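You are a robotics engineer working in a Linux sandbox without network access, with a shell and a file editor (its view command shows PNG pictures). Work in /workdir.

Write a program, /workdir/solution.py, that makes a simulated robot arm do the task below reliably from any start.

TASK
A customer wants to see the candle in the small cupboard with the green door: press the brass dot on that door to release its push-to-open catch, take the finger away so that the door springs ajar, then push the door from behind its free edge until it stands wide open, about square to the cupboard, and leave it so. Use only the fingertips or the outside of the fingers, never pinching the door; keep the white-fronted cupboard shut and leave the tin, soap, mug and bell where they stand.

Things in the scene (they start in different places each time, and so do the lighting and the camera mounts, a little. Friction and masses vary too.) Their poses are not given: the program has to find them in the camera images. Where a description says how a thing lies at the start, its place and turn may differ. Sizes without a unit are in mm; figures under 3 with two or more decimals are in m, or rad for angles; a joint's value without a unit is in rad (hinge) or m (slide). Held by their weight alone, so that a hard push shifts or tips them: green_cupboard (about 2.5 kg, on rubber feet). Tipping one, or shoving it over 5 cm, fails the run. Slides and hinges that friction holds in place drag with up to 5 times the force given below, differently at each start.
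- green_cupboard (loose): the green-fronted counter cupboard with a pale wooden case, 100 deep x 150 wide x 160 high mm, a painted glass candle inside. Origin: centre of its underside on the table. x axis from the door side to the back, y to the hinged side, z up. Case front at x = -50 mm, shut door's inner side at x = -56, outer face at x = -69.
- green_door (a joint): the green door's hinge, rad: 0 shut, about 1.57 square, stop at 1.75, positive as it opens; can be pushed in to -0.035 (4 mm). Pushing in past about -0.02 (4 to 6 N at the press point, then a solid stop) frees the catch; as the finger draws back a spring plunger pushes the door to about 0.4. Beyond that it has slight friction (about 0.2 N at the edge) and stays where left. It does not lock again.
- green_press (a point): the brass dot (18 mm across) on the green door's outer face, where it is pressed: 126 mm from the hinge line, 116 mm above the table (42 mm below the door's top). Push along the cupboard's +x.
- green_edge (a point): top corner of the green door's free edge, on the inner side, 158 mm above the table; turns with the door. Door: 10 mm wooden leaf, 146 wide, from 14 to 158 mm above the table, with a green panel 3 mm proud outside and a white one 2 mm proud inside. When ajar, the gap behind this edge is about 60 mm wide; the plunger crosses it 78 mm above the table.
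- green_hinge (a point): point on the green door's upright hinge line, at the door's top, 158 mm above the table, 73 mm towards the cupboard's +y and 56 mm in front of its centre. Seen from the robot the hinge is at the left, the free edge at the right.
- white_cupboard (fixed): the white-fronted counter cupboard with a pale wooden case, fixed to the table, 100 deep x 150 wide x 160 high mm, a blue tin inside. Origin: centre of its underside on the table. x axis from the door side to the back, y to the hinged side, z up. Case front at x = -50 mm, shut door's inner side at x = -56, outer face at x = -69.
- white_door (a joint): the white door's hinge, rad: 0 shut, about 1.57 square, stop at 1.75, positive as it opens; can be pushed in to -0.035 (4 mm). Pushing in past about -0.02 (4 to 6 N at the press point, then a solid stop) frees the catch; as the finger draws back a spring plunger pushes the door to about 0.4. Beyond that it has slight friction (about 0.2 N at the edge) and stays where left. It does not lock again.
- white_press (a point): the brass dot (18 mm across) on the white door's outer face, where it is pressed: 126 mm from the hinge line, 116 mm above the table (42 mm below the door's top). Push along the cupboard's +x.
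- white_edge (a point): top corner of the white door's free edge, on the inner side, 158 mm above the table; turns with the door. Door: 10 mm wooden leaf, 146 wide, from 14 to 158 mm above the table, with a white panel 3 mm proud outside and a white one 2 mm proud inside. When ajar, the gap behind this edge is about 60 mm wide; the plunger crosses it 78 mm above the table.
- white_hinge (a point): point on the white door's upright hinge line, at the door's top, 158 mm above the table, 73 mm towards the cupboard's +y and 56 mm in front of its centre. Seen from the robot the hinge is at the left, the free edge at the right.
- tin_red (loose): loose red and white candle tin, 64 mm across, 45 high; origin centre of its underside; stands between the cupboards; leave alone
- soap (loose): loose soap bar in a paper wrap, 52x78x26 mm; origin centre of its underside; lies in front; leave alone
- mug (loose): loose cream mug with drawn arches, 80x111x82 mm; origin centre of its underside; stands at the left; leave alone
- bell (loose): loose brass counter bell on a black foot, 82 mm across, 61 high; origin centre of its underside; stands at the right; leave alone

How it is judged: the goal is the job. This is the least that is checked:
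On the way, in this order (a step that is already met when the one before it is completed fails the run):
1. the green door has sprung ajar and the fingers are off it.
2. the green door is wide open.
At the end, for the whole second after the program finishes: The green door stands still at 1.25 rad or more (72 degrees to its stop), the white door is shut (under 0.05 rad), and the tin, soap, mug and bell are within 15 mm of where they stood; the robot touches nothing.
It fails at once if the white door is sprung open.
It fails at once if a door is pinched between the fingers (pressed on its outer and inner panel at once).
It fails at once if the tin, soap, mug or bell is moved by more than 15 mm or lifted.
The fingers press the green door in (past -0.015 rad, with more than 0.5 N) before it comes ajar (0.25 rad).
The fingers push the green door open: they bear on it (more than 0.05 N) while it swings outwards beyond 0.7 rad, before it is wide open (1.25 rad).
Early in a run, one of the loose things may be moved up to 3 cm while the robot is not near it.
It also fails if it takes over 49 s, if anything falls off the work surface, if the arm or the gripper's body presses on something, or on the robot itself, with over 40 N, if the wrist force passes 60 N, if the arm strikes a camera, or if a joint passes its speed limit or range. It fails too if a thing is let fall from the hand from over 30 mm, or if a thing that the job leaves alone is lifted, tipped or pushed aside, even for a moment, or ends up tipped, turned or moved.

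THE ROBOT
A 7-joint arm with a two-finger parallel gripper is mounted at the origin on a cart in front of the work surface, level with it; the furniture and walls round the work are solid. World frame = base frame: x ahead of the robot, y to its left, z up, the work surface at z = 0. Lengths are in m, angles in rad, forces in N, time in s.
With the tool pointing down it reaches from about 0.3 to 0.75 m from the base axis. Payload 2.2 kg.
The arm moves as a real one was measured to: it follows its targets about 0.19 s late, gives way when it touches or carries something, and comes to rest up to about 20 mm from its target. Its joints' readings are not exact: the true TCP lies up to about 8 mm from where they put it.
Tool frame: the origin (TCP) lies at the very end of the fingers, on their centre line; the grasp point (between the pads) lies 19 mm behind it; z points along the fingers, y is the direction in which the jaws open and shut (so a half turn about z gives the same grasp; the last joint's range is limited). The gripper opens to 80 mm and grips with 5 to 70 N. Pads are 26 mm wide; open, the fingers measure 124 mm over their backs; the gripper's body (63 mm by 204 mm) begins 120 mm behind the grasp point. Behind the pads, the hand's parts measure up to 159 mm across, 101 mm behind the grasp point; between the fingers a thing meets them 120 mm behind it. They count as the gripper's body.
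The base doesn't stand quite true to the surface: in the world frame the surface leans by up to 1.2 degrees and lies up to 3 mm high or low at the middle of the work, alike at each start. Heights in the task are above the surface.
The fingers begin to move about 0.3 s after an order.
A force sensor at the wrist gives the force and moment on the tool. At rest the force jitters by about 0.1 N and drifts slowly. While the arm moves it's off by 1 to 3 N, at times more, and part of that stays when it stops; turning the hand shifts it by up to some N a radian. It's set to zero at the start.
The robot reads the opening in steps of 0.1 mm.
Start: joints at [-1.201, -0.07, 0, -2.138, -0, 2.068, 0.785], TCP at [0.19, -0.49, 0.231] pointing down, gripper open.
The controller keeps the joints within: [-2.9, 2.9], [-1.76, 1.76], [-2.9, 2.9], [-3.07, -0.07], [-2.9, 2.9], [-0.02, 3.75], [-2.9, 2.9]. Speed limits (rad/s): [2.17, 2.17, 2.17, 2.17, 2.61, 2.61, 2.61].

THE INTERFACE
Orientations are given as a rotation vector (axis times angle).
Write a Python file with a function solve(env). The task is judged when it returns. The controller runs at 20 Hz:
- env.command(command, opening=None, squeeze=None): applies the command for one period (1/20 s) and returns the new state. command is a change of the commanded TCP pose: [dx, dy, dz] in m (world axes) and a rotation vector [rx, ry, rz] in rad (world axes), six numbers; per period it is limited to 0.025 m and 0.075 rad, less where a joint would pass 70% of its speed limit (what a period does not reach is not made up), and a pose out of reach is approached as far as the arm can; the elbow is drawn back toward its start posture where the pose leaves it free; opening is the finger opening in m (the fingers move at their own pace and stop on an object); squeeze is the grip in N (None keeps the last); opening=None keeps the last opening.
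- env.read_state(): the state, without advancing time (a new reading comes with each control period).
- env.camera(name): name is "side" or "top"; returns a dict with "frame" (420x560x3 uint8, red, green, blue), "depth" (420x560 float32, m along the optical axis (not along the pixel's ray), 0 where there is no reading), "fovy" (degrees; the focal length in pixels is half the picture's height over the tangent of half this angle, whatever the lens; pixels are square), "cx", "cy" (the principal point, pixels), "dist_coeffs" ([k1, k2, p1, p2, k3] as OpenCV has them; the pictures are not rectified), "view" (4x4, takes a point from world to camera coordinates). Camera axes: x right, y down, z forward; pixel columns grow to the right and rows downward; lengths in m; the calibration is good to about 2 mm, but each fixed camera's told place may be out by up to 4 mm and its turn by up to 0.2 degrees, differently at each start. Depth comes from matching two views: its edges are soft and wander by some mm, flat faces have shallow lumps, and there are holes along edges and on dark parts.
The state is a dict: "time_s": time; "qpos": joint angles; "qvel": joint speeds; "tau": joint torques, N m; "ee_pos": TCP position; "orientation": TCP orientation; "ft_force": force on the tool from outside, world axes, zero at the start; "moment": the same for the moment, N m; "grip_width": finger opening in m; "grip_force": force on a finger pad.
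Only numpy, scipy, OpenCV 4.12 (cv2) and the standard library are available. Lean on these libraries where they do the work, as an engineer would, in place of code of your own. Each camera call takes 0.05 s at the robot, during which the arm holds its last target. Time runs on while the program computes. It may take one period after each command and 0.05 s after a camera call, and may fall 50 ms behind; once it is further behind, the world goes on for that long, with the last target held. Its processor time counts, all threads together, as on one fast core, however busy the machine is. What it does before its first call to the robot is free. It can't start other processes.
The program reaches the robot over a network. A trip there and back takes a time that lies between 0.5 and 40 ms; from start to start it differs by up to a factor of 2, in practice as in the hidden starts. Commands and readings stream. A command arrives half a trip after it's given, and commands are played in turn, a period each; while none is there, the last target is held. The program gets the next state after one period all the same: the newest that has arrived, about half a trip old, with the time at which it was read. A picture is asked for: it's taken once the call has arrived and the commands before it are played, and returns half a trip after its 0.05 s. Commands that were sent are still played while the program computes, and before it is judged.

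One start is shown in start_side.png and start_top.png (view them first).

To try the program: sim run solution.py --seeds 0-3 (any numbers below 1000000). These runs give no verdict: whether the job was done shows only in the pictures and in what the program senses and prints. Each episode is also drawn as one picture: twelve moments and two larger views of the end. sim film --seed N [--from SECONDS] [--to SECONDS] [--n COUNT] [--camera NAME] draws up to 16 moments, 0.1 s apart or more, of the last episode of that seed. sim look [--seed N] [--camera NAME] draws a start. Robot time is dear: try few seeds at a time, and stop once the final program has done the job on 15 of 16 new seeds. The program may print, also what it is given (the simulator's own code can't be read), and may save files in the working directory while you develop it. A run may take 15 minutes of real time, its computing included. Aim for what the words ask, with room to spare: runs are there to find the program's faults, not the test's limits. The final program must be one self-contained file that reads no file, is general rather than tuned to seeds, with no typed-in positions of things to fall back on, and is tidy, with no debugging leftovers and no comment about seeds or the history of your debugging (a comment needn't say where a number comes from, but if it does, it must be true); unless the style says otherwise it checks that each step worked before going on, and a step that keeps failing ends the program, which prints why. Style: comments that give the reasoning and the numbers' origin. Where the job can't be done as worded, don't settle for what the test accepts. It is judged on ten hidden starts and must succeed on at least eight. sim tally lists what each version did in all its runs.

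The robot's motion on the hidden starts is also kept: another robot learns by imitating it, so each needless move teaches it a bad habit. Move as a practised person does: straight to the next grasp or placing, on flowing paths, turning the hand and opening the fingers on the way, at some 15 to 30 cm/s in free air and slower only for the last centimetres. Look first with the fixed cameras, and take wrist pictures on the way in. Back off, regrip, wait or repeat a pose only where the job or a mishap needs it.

View /workdir/start_side.png

View /workdir/start_top.png

```bash
cd /workdir; ls -la; sim --help; sim run --help; python3 -c "import matplotlib; print(matplotlib.__version__)"; nproc
```

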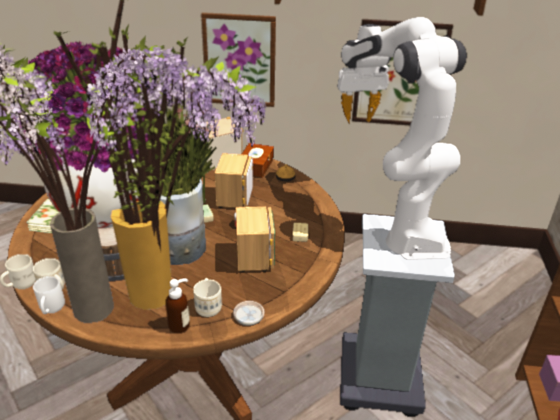

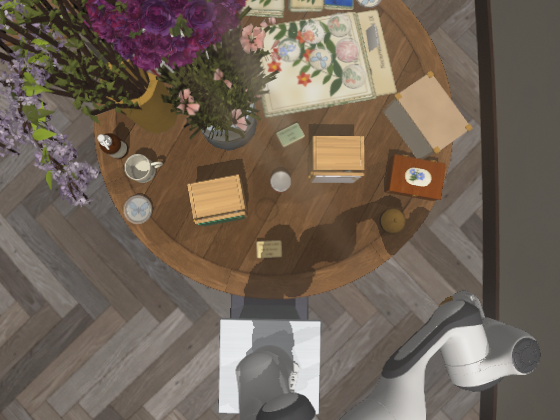

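```text
total 672
drwxr-xr-x  3 agent agent   4096 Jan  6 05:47 .
drwxr-xr-x 23 root  root    4096 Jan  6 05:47 ..
drwxr-xr-x  2 agent agent   4096 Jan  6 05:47 pics
-rw-r--r--  1 agent agent 328805 Jan  1  1970 start_side.png
-rw-r--r--  1 agent agent 340971 Jan  1  1970 start_top.png
usage: sim [-h] {run,look,film,tally} ...

positional arguments:
  {run,look,film,tally}

options:
  -h, --help            show this help message and exit
usage: sim run [-h] [--seeds SEEDS] [--film] program

positional arguments:
  program

options:
  -h, --help     show this help message and exit
  --seeds SEEDS
  --film
4
Traceback (most recent call last):
  File "<string>", line 1, in <module>
    import matplotlib; print(matplotlib.__version__)
    ^^^^^^^^^^^^^^^^^
ModuleNotFoundError: No module named 'matplotlib'
```

```bash
cd /workdir; mkdir -p data; cat > cap.py <<'E'
import numpy as np, pickle, time, os
def solve(env):
    d={}
    d['state']=env.read_state()
    for n in ('top','side'):
        d[n]=[env.camera(n) for _ in range(3)]
    print(d['state'])
    for n in ('top','side'):
        print({k:v for k,v in d[n][0].items() if k not in('frame','depth')})
    k=len(os.listdir('/workdir/data'))
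    pickle.dump(d,open('/workdir/data/c%d_%d.pkl'%(k,time.time()*1000%100000),'wb'))
E
sim run cap.py --seeds 0-5; ls data pics; sim look --help; sim tally
```

```text
seed 0: ran (1.7 s)
  peaks (forces smoothed over 0.04 s; joint_speed as a share of its limit): {'wrist_N': 0.1, 'joint_speed': 0.0}
  printed:
    {'time_s': 0.0, 'qpos': array([-1.20100258e+00, -6.37001820e-02,  4.96470784e-06, -2.13978779e+00,
           -6.79848714e-08,  2.06739096e+00,  7.85004901e-01]), 'qvel': array([-0.00124295, -0.00059502, -0.00109185, -0.0003112 ,  0.00020631,
            0.00125148,  0.00029295]), 'tau': array([ -0.12998828, -29.40032426,  -0.17350175,  23.44495308,
             0.56418971,   2.62068505,   0.05211745]), 'ee_pos': array([ 0.18918778, -0.48806093,  0.22686765]), 'orientation': array([-2.58790808,  1.77238816,  0.0112535 ]), 'ft_force': array([0., 0., 0.]), 'moment': array([-0.00255239, -0.00165098, -0.0038392 ]), 'grip_force': 0.0, 'grip_width': 0.080456}
    {'fovy': 49.5398705076026, 'cx': 277.1725403837777, 'cy': 210.18943116451652, 'dist_coeffs': array([-0.11083727,  0.        ,  0.        ,  0.        ,  0.        ]), 'view': array([[ 0.00405632, -0.99993021,  0.01109642,  0.02086255],
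           [-0.99776159, -0.0047877 , -0.06669996,  0.49044383],
           [ 0.06674843, -0.01080103, -0.99771137,  1.39703767],
           [ 0.        ,  0.        ,  0.        ,  1.        ]])}
    {'fovy': 41.67501517473228, 'cx': 275.5036633678513, 'cy': 207.61890852489185, 'dist_coeffs': array([-0.0427425,  0.       ,  0.       ,  0.       ,  0.       ]), 'view': array([[-0.99292298, -0.11707916, -0.01991064,  0.46297012],
           [-0.04644105,  0.5370899 , -0.84224561,  0.12147661],
           [ 0.10930321, -0.83536035, -0.53872618,  1.93455488],
           [ 0.        ,  0.        ,  0.        ,  1.        ]])}
seed 1: ran (1.73 s)
  peaks (forces smoothed over 0.04 s; joint_speed as a share of its limit): {'wrist_N': 0.1, 'joint_speed': 0.0}
  printed:
    {'time_s': 0.0, 'qpos': array([-1.20099944e+00, -6.36973031e-02,  5.83925986e-07, -2.13979091e+00,
            8.19385649e-07,  2.06739927e+00,  7.84998692e-01]), 'qvel': array([-0.00107902, -0.0001787 ,  0.00104693,  0.0006586 ,  0.00034703,
            0.00040056,  0.00061411]), 'tau': array([ -0.12783736, -29.38431935,  -0.1658076 ,  23.46400515,
             0.57844669,   2.62683206,   0.05186686]), 'ee_pos': array([ 0.18918775, -0.48806198,  0.22686541]), 'orientation': array([-2.58791246,  1.7723825 ,  0.01124955]), 'ft_force': array([0., 0., 0.]), 'moment': array([ 0.00378856, -0.00866806,  0.00256453]), 'grip_force': 0.0, 'grip_width': 0.080456}
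    {'fovy': 49.5398705076026, 'cx': 277.1725403837777, 'cy': 210.18943116451652, 'dist_coeffs': array([-0.11083727,  0.        ,  0.        ,  0.        ,  0.        ]), 'view': array([[-0.01948527, -0.99967496,  0.01644087,  0.01117394],
           [-0.99892738,  0.01877458, -0.04232724,  0.45760931],
           [ 0.04200481, -0.01724799, -0.99896852,  1.40581717],
           [ 0.        ,  0.        ,  0.        ,  1.        ]])}
    {'fovy': 41.67501517473228, 'cx': 275.5036633678513, 'cy': 207.61890852489185, 'dist_coeffs': array([-0.0427425,  0.       ,  0.       ,  0.       ,  0.       ]), 'view': array([[-0.99415015, -0.10698505, -0.01482129,  0.45936005],
           [-0.04633312,  0.54639683, -0.83624383,  0.11671459],
           [ 0.0975639 , -0.83066522, -0.54815744,  1.95632921],
           [ 0.        ,  0.        ,  0.        ,  1.        ]])}
seed 2: ran (1.7 s)
  peaks (forces smoothed over 0.04 s; joint_speed as a share of its limit): {'wrist_N': 0.1, 'joint_speed': 0.0}
  printed:
    {'time_s': 0.0, 'qpos': array([-1.20099522e+00, -6.36971956e-02,  2.60426454e-06, -2.13978808e+00,
           -2.59824208e-06,  2.06740179e+00,  7.85000785e-01]), 'qvel': array([ 0.0005769 ,  0.00026858,  0.00050838, -0.00112847,  0.00020865,
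           -0.00017144,  0.00026759]), 'tau': array([ -0.13027702, -29.39901004,  -0.18972822,  23.44477851,
             0.56857443,   2.62177128,   0.0348056 ]), 'ee_pos': array([ 0.18919076, -0.48806294,  0.22686688]), 'orientation': array([-2.5879222 ,  1.77237816,  0.01124559]), 'ft_force': array([0., 0., 0.]), 'moment': array([ 0.00095414,  0.00497779, -0.00271109]), 'grip_force': 0.0, 'grip_width': 0.080456}
    {'fovy': 49.5398705076026, 'cx': 277.1725403837777, 'cy': 210.18943116451652, 'dist_coeffs': array([-0.11083727,  0.        ,  0.        ,  0.        ,  0.        ]), 'view': array([[-0.0291173 , -0.99956267,  0.00516272,  0.02415279],
           [-0.99756442,  0.02873081, -0.06355916,  0.47322531],
           [ 0.06338303, -0.00700081, -0.99796472,  1.42305883],
           [ 0.        ,  0.        ,  0.        ,  1.        ]])}
    {'fovy': 41.67501517473228, 'cx': 275.5036633678513, 'cy': 207.61890852489185, 'dist_coeffs': array([-0.0427425,  0.       ,  0.       ,  0.       ,  0.       ]), 'view': array([[-0.99286047, -0.11603961, -0.0276205 ,  0.49231355],
           [-0.04086888,  0.54847508, -0.83516754,  0.10996317],
           [ 0.11206167, -0.82807602, -0.54930163,  1.94097775],
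           [ 0.        ,  0.        ,  0.        ,  1.        ]])}
seed 3: ran (1.68 s)
  peaks (forces smoothed over 0.04 s; joint_speed as a share of its limit): {'wrist_N': 0.1, 'joint_speed': 0.0}
  printed:
    {'time_s': 0.0, 'qpos': array([-1.20099826e+00, -6.36977608e-02, -5.33218463e-07, -2.13978844e+00,
            5.04720344e-06,  2.06739762e+00,  7.85001776e-01]), 'qvel': array([-8.25994202e-06,  4.89830439e-04, -3.84663798e-04, -8.67459028e-04,
           -3.34470762e-04, -1.13246209e-03,  1.21395062e-04]), 'tau': array([ -0.11402785, -29.39217539,  -0.18137223,  23.43016197,
             0.56815833,   2.63106093,   0.05520716]), 'ee_pos': array([ 0.18918892, -0.48806215,  0.22686665]), 'orientation': array([-2.58790603,  1.77238769,  0.01124455]), 'ft_force': array([0., 0., 0.]), 'moment': array([-0.00252145, -0.00350528, -0.00536018]), 'grip_force': 0.0, 'grip_width': 0.080456}
    {'fovy': 49.5398705076026, 'cx': 277.1725403837777, 'cy': 210.18943116451652, 'dist_coeffs': array([-0.11083727,  0.        ,  0.        ,  0.        ,  0.        ]), 'view': array([[-0.01260087, -0.99990733,  0.00515331,  0.01747977],
           [-0.99867285,  0.01232759, -0.05000565,  0.46961407],
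           [ 0.04993749, -0.00577659, -0.99873564,  1.42399844],
           [ 0.        ,  0.        ,  0.        ,  1.        ]])}
    {'fovy': 41.67501517473228, 'cx': 275.5036633678513, 'cy': 207.61890852489185, 'dist_coeffs': array([-0.0427425,  0.       ,  0.       ,  0.       ,  0.       ]), 'view': array([[-0.98859414, -0.14975969,  0.01592664,  0.47165333],
           [-0.0957029 ,  0.54303467, -0.83423876,  0.12924309],
           [ 0.11628662, -0.82624778, -0.55117333,  1.93677602],
           [ 0.        ,  0.        ,  0.        ,  1.        ]])}
seed 4: ran (1.67 s)
  peaks (forces smoothed over 0.04 s; joint_speed as a share of its limit): {'wrist_N': 0.1, 'joint_speed': 0.0}
  printed:
    {'time_s': 0.0, 'qpos': array([-1.20099870e+00, -6.36971709e-02,  1.71722313e-06, -2.13978592e+00,
            1.47465345e-06,  2.06739740e+00,  7.84994959e-01]), 'qvel': array([-4.46036660e-04, -6.28559529e-04, -6.78089630e-04, -4.68174437e-05,
            9.54781390e-05, -6.74928250e-04,  1.18488473e-04]), 'tau': array([ -0.12453337, -29.4119629 ,  -0.18722095,  23.44771362,
             0.56087749,   2.64284143,   0.03092841]), 'ee_pos': array([ 0.18918935, -0.488063  ,  0.22686749]), 'orientation': array([-2.58791821,  1.77237638,  0.01124523]), 'ft_force': array([0., 0., 0.]), 'moment': array([ 0.00995609, -0.00715088,  0.0106917 ]), 'grip_force': 0.0, 'grip_width': 0.080456}
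    {'fovy': 49.5398705076026, 'cx': 277.1725403837777, 'cy': 210.18943116451652, 'dist_coeffs': array([-0.11083727,  0.        ,  0.        ,  0.        ,  0.        ]), 'view': array([[-0.03172399, -0.99936921,  0.01596156,  0.01529399],
           [-0.99712366,  0.03054484, -0.06936445,  0.49673342],
           [ 0.06883315, -0.01811616, -0.99746368,  1.39036892],
           [ 0.        ,  0.        ,  0.        ,  1.        ]])}
    {'fovy': 41.67501517473228, 'cx': 275.5036633678513, 'cy': 207.61890852489185, 'dist_coeffs': array([-0.0427425,  0.       ,  0.       ,  0.       ,  0.       ]), 'view': array([[-0.98899854, -0.14714246,  0.0151984 ,  0.47681508],
           [-0.09222087,  0.53297372, -0.84109115,  0.15476273],
           [ 0.11565987, -0.83323953, -0.54067983,  1.94987722],
           [ 0.        ,  0.        ,  0.        ,  1.        ]])}
seed 5: ran (1.69 s)
  peaks (forces smoothed over 0.04 s; joint_speed as a share of its limit): {'wrist_N': 0.1, 'joint_speed': 0.0}
  printed:
    {'time_s': 0.0, 'qpos': array([-1.20099803e+00, -6.37005017e-02,  9.00424740e-07, -2.13979323e+00,
            2.07138791e-06,  2.06739346e+00,  7.84994008e-01]), 'qvel': array([-0.00067176, -0.00112446,  0.00017746, -0.00032868,  0.00015966,
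           -0.00186425, -0.00053147]), 'tau': array([ -0.11785776, -29.41585023,  -0.17255219,  23.422795  ,
             0.55798937,   2.61779648,   0.05864882]), 'ee_pos': array([ 0.18918797, -0.48805924,  0.22686552]), 'orientation': array([-2.58791455,  1.77237288,  0.01125495]), 'ft_force': array([0., 0., 0.]), 'moment': array([-0.0008414 ,  0.00225217,  0.00361025]), 'grip_force': 0.0, 'grip_width': 0.080456}
    {'fovy': 49.5398705076026, 'cx': 277.1725403837777, 'cy': 210.18943116451652, 'dist_coeffs': array([-0.11083727,  0.        ,  0.        ,  0.        ,  0.        ]), 'view': array([[-0.01859093, -0.99975775,  0.01178248,  0.01597488],
           [-0.99704632,  0.01765962, -0.07474474,  0.48046194],
           [ 0.07451856, -0.01313725, -0.99713309,  1.41858805],
           [ 0.        ,  0.        ,  0.        ,  1.        ]])}
    {'fovy': 41.67501517473228, 'cx': 275.5036633678513, 'cy': 207.61890852489185, 'dist_coeffs': array([-0.0427425,  0.       ,  0.       ,  0.       ,  0.       ]), 'view': array([[-0.99466681, -0.09991514, -0.02559118,  0.47151004],
           [-0.03402079,  0.552064  , -0.83310739,  0.0940472 ],
           [ 0.09736801, -0.82779364, -0.55251893,  1.93900445],
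           [ 0.        ,  0.        ,  0.        ,  1.        ]])}
6 run
data:
c0_16133.pkl
c1_16379.pkl
c2_16385.pkl
c3_17256.pkl
c4_29404.pkl
c5_29546.pkl

pics:
usage: sim look [-h] [--seed SEED] [--camera CAMERA]

options:
  -h, --help       show this help message and exit
  --seed SEED
  --camera CAMERA
version 1, cap.py: 6 runs, on seeds 0-5; peak wrist force 0 N, highest fall 0 mm, largest shift of a thing to be left alone 0 mm
The program as it stands hasn't run.
```

```bash
cd /workdir; cat > viz.py <<'E'
import numpy as np,cv2,pickle,glob
def cloud(c):
    d=c['depth'];h,w=d.shape;f=h/2/np.tan(np.radians(c['fovy'])/2)
    K=np.array([[f,0,c['cx']],[0,f,c['cy']],[0,0,1]])
    u,v=np.meshgrid(np.arange(w),np.arange(h))
    n=cv2.undistortPoints(np.stack([u,v],-1).reshape(-1,1,2).astype(float),K,c['dist_coeffs']).reshape(h,w,2)
    p=np.dstack([n*d[...,None],d]);T=np.linalg.inv(c['view'])
    return p@T[:3,:3].T+T[:3,3]
if __name__=='__main__':
  A=[];B=[];C=[]
  for f in sorted(glob.glob('data/c*.pkl')):
    d=pickle.load(open(f,'rb'))
    t=d['top'][0];s=d['side'][0]
    A.append(cv2.resize(t['frame'][90:310,120:450,::-1],None,fx=2,fy=2,interpolation=cv2.INTER_CUBIC))
    B.append(cv2.resize(s['frame'][120:340,130:360,::-1],None,fx=2.5,fy=2.5,interpolation=cv2.INTER_CUBIC))
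    z=cloud(t)[...,2]; im=cv2.applyColorMap(np.clip((z+.02)/.22*255,0,255).astype(np.uint8),cv2.COLORMAP_TURBO);im[t['depth']==0]=0
    C.append(cv2.resize(im[90:310,120:450],None,fx=2,fy=2,interpolation=cv2.INTER_NEAREST))
  for n,L in zip('abc',(A,B,C)): cv2.imwrite(f'pics/{n}.png',np.vstack([np.hstack(L[:3]),np.hstack(L[3:6])]))
E
python3 viz.py
```

View /workdir/pics/a.png

View /workdir/pics/b.png

View /workdir/pics/c.png

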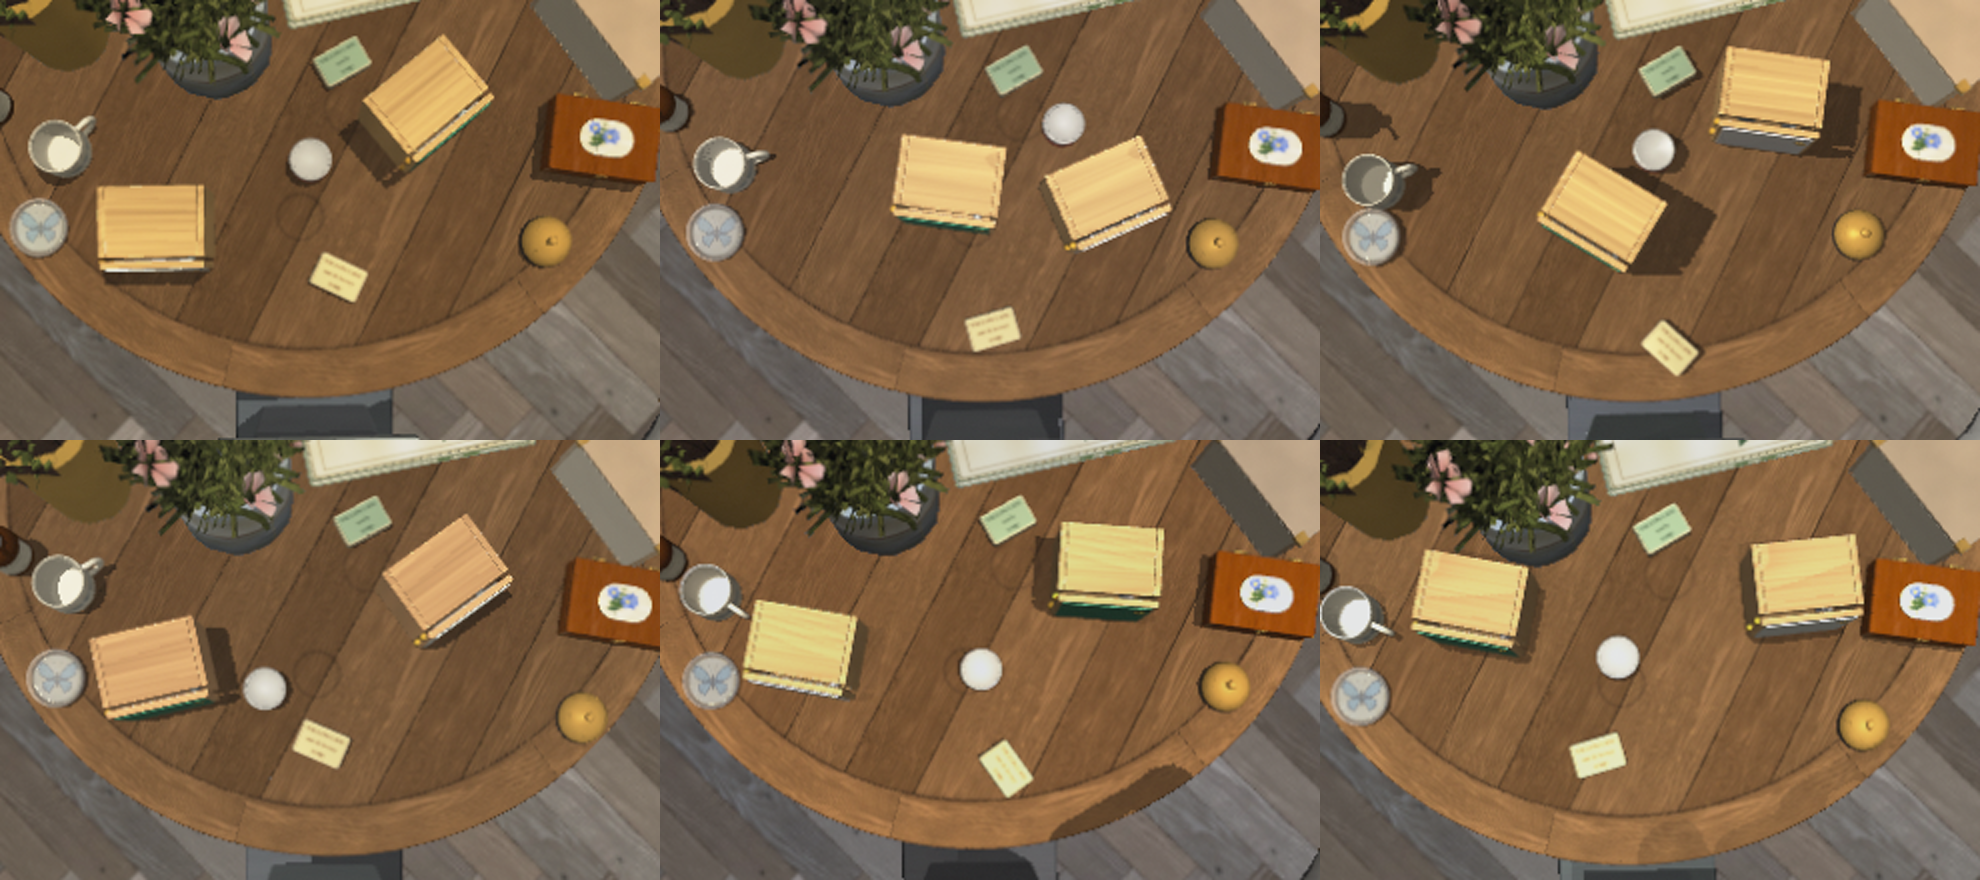

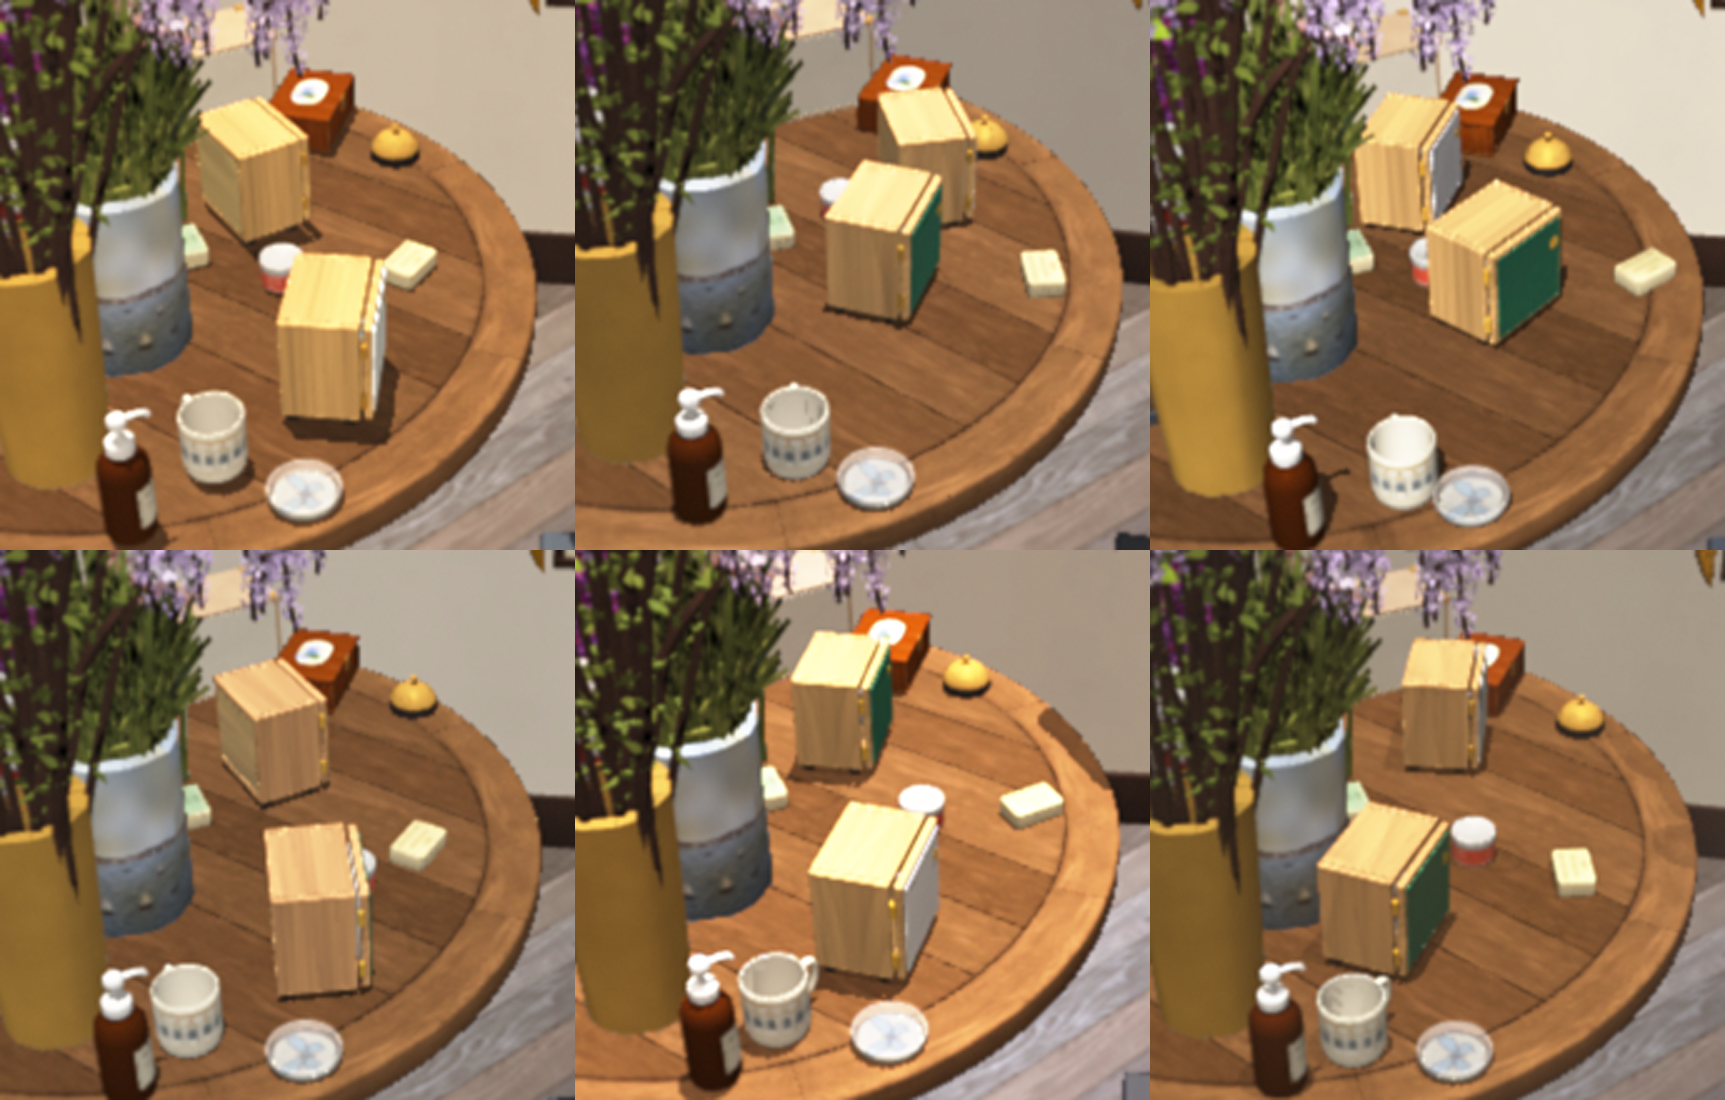

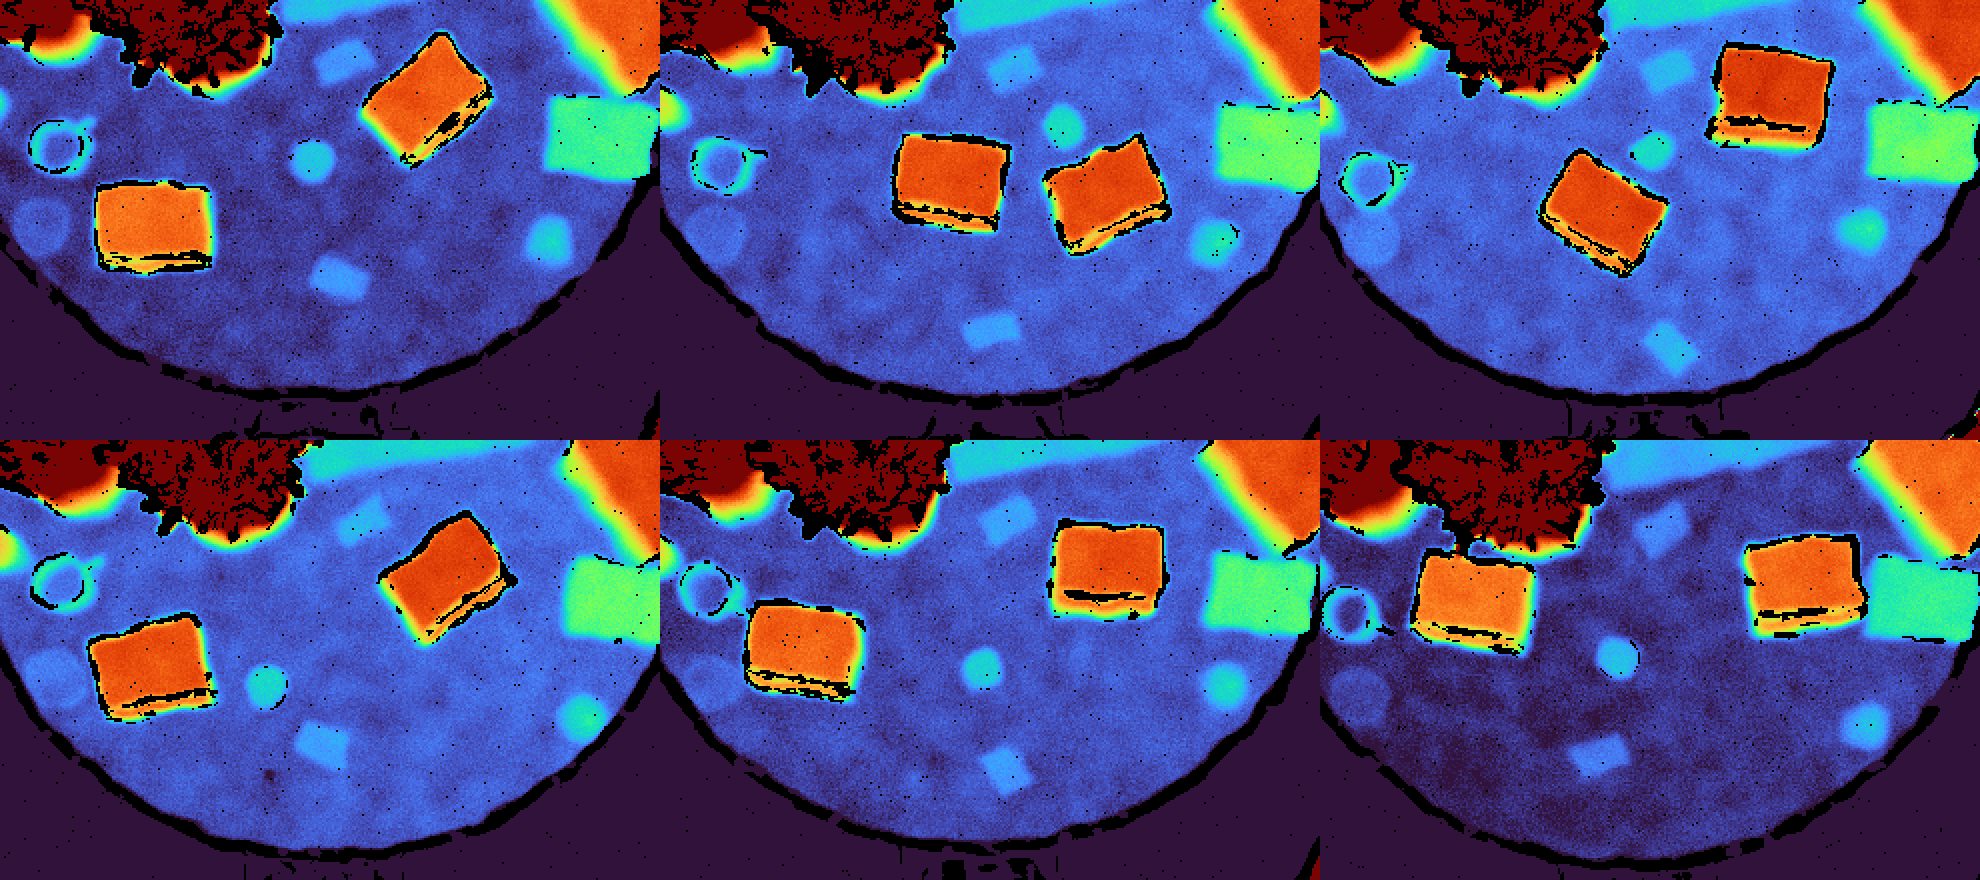

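```bash
cd /workdir; cat > an.py <<'E'
from viz import *
from scipy.spatial.transform import Rotation as R
L=[]
for f in sorted(glob.glob('data/c*.pkl')):
    d=pickle.load(open(f,'rb'))
    for n in('top','side'):
      for c in d[n][:2]:
        P=cloud(c).reshape(-1,3);ok=c['depth'].ravel()>0
        Q=P[ok&(abs(P[:,2])<.025)&(P[:,0]>.25)&(P[:,0]<.7)&(abs(P[:,1])<.4)]
        A=np.c_[Q[:,0]-.45,Q[:,1],np.ones(len(Q))];m=np.ones(len(Q),bool)
        for t in(.012,.006,.005,.005):
            k=np.linalg.lstsq(A[m],Q[m,2],rcond=None)[0];m=abs(A@k-Q[:,2])<t
        print(n,k.round(4),m.sum(),np.linalg.inv(c['view'])[:3,3].round(3))
# height map
H=np.zeros((240,280))
for n in('top','side'):
    c=d[n][0];P=cloud(c).reshape(-1,3)[c['depth'].ravel()>0]
    i=((1.1-P[:,0])/.005).astype(int);j=((.7-P[:,1])/.005).astype(int);m=(i>=0)&(i<240)&(j>=0)&(j<280)
    np.maximum.at(H,(i[m],j[m]),P[m,2])
im=cv2.resize(cv2.applyColorMap((H/.9*255).clip(0,255).astype(np.uint8),cv2.COLORMAP_TURBO),None,fx=4,fy=4,interpolation=0)
for x in np.arange(0,1.1,.1): cv2.putText(im,'%.1f'%x,(0,int((1.1-x)*800)),0,.5,(255,255,255));cv2.line(im,(0,int((1.1-x)*800)),(1120,int((1.1-x)*800)),(90,90,90))
for y in np.arange(-.6,.7,.1): cv2.putText(im,'%.1f'%y,(int((.7-y)*800),950),0,.5,(255,255,255))
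cv2.imwrite('pics/h.png',im)
cv2.imwrite('pics/f.png',cv2.resize(d['side'][0]['frame'][30:150,310:430,::-1],None,fx=7,fy=7,interpolation=cv2.INTER_CUBIC))
E
python3 an.py
cat > kin.py <<'E'
import numpy as np
from scipy.spatial.transform import Rotation as R
DH=[(0,.333,0),(0,0,-np.pi/2),(0,.316,np.pi/2),(.0825,0,np.pi/2),(-.0825,.384,-np.pi/2),(0,0,np.pi/2),(.088,0,np.pi/2)]
def frames(q):
    T=np.eye(4);o=[]
    for (a,d,al),t in zip(DH,q):
        ca,sa,c,s=np.cos(al),np.sin(al),np.cos(t),np.sin(t)
        T=T@np.array([[c,-s,0,a],[s*ca,c*ca,-sa,-d*sa],[s*sa,c*sa,ca,d*ca],[0,0,0,1]]);o.append(T)
    return o
if __name__=='__main__':
    T=frames([-1.20100258e+00,-6.37001820e-02,0,-2.13978779,0,2.06739096,.785004901])[-1]
    print(T[:3,:3].T@(np.array([0.18918778,-0.48806093,0.22686765])-T[:3,3]))
    Rt=R.from_rotvec([-2.58790808,1.77238816,0.0112535]).as_matrix();print(Rt,R.from_matrix(T[:3,:3].T@Rt).as_rotvec())
E
python3 kin.py
```

View /workdir/pics/h.png

View /workdir/pics/f.png

```text
top [ 0.0076 -0.0071 -0.0065] 20242 [0.398 0.027 1.424]
top [ 0.0057 -0.0072 -0.0062] 20309 [0.398 0.027 1.424]
side [ 0.0163 -0.0114 -0.002 ] 6928 [0.271 1.61  1.177]
side [ 0.007  -0.0089 -0.0015] 6694 [0.271 1.61  1.177]
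top [ 0.0067 -0.0115  0.0014] 18851 [0.398 0.02  1.446]
top [ 0.0104 -0.0123  0.0016] 19092 [0.398 0.02  1.446]
side [ 0.0118 -0.0174  0.0042] 6981 [0.253 1.601 1.168]
side [ 0.0003 -0.0191  0.0048] 7209 [0.253 1.601 1.168]
top [ 0.0106 -0.0064  0.0043] 19470 [0.383 0.021 1.45 ]
top [ 0.0113 -0.0074  0.0044] 19433 [0.383 0.021 1.45 ]
side [ 0.0236 -0.0101 -0.0072] 6871 [0.276 1.604 1.172]
side [ 0.0164 -0.0094 -0.0067] 7089 [0.276 1.604 1.172]
top [ 0.0099 -0.0079  0.0022] 19543 [0.396 0.038 1.426]
top [ 0.0098 -0.0093  0.0025] 19441 [0.396 0.038 1.426]
side [ 0.0107 -0.0027 -0.0087] 6725 [0.254 1.605 1.154]
side [ 0.01   -0.0072 -0.0079] 6088 [0.254 1.605 1.154]
top [ 0.0107 -0.0093 -0.0021] 19026 [0.374 0.026 1.45 ]
top [ 0.0067 -0.0092 -0.0025] 19109 [0.374 0.026 1.45 ]
side [ 0.0179 -0.0011 -0.0002] 6695 [0.283 1.6   1.162]
side [ 0.0133 -0.0081 -0.    ] 6754 [0.283 1.6   1.162]
top [ 0.011  -0.0116 -0.0112] 20282 [0.4   0.025 1.421]
top [ 0.0102 -0.0104 -0.0111] 19788 [0.4   0.025 1.421]
side [ 0.0185 -0.0092 -0.0051] 6944 [0.26  1.612 1.177]
side [ 0.0174 -0.0085 -0.0046] 7092 [0.26  1.612 1.177]
[-1.79583332e-06 -1.79498423e-06  3.12300000e-01]
[[ 3.61409533e-01 -9.32401881e-01 -3.14352242e-03]
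 [-9.32366623e-01 -3.61423204e-01  8.10851015e-03]
 [-8.69653206e-03  4.22519494e-07 -9.99962184e-01]] [-3.98760750e-07  1.72101005e-07 -7.85004978e-01]
```

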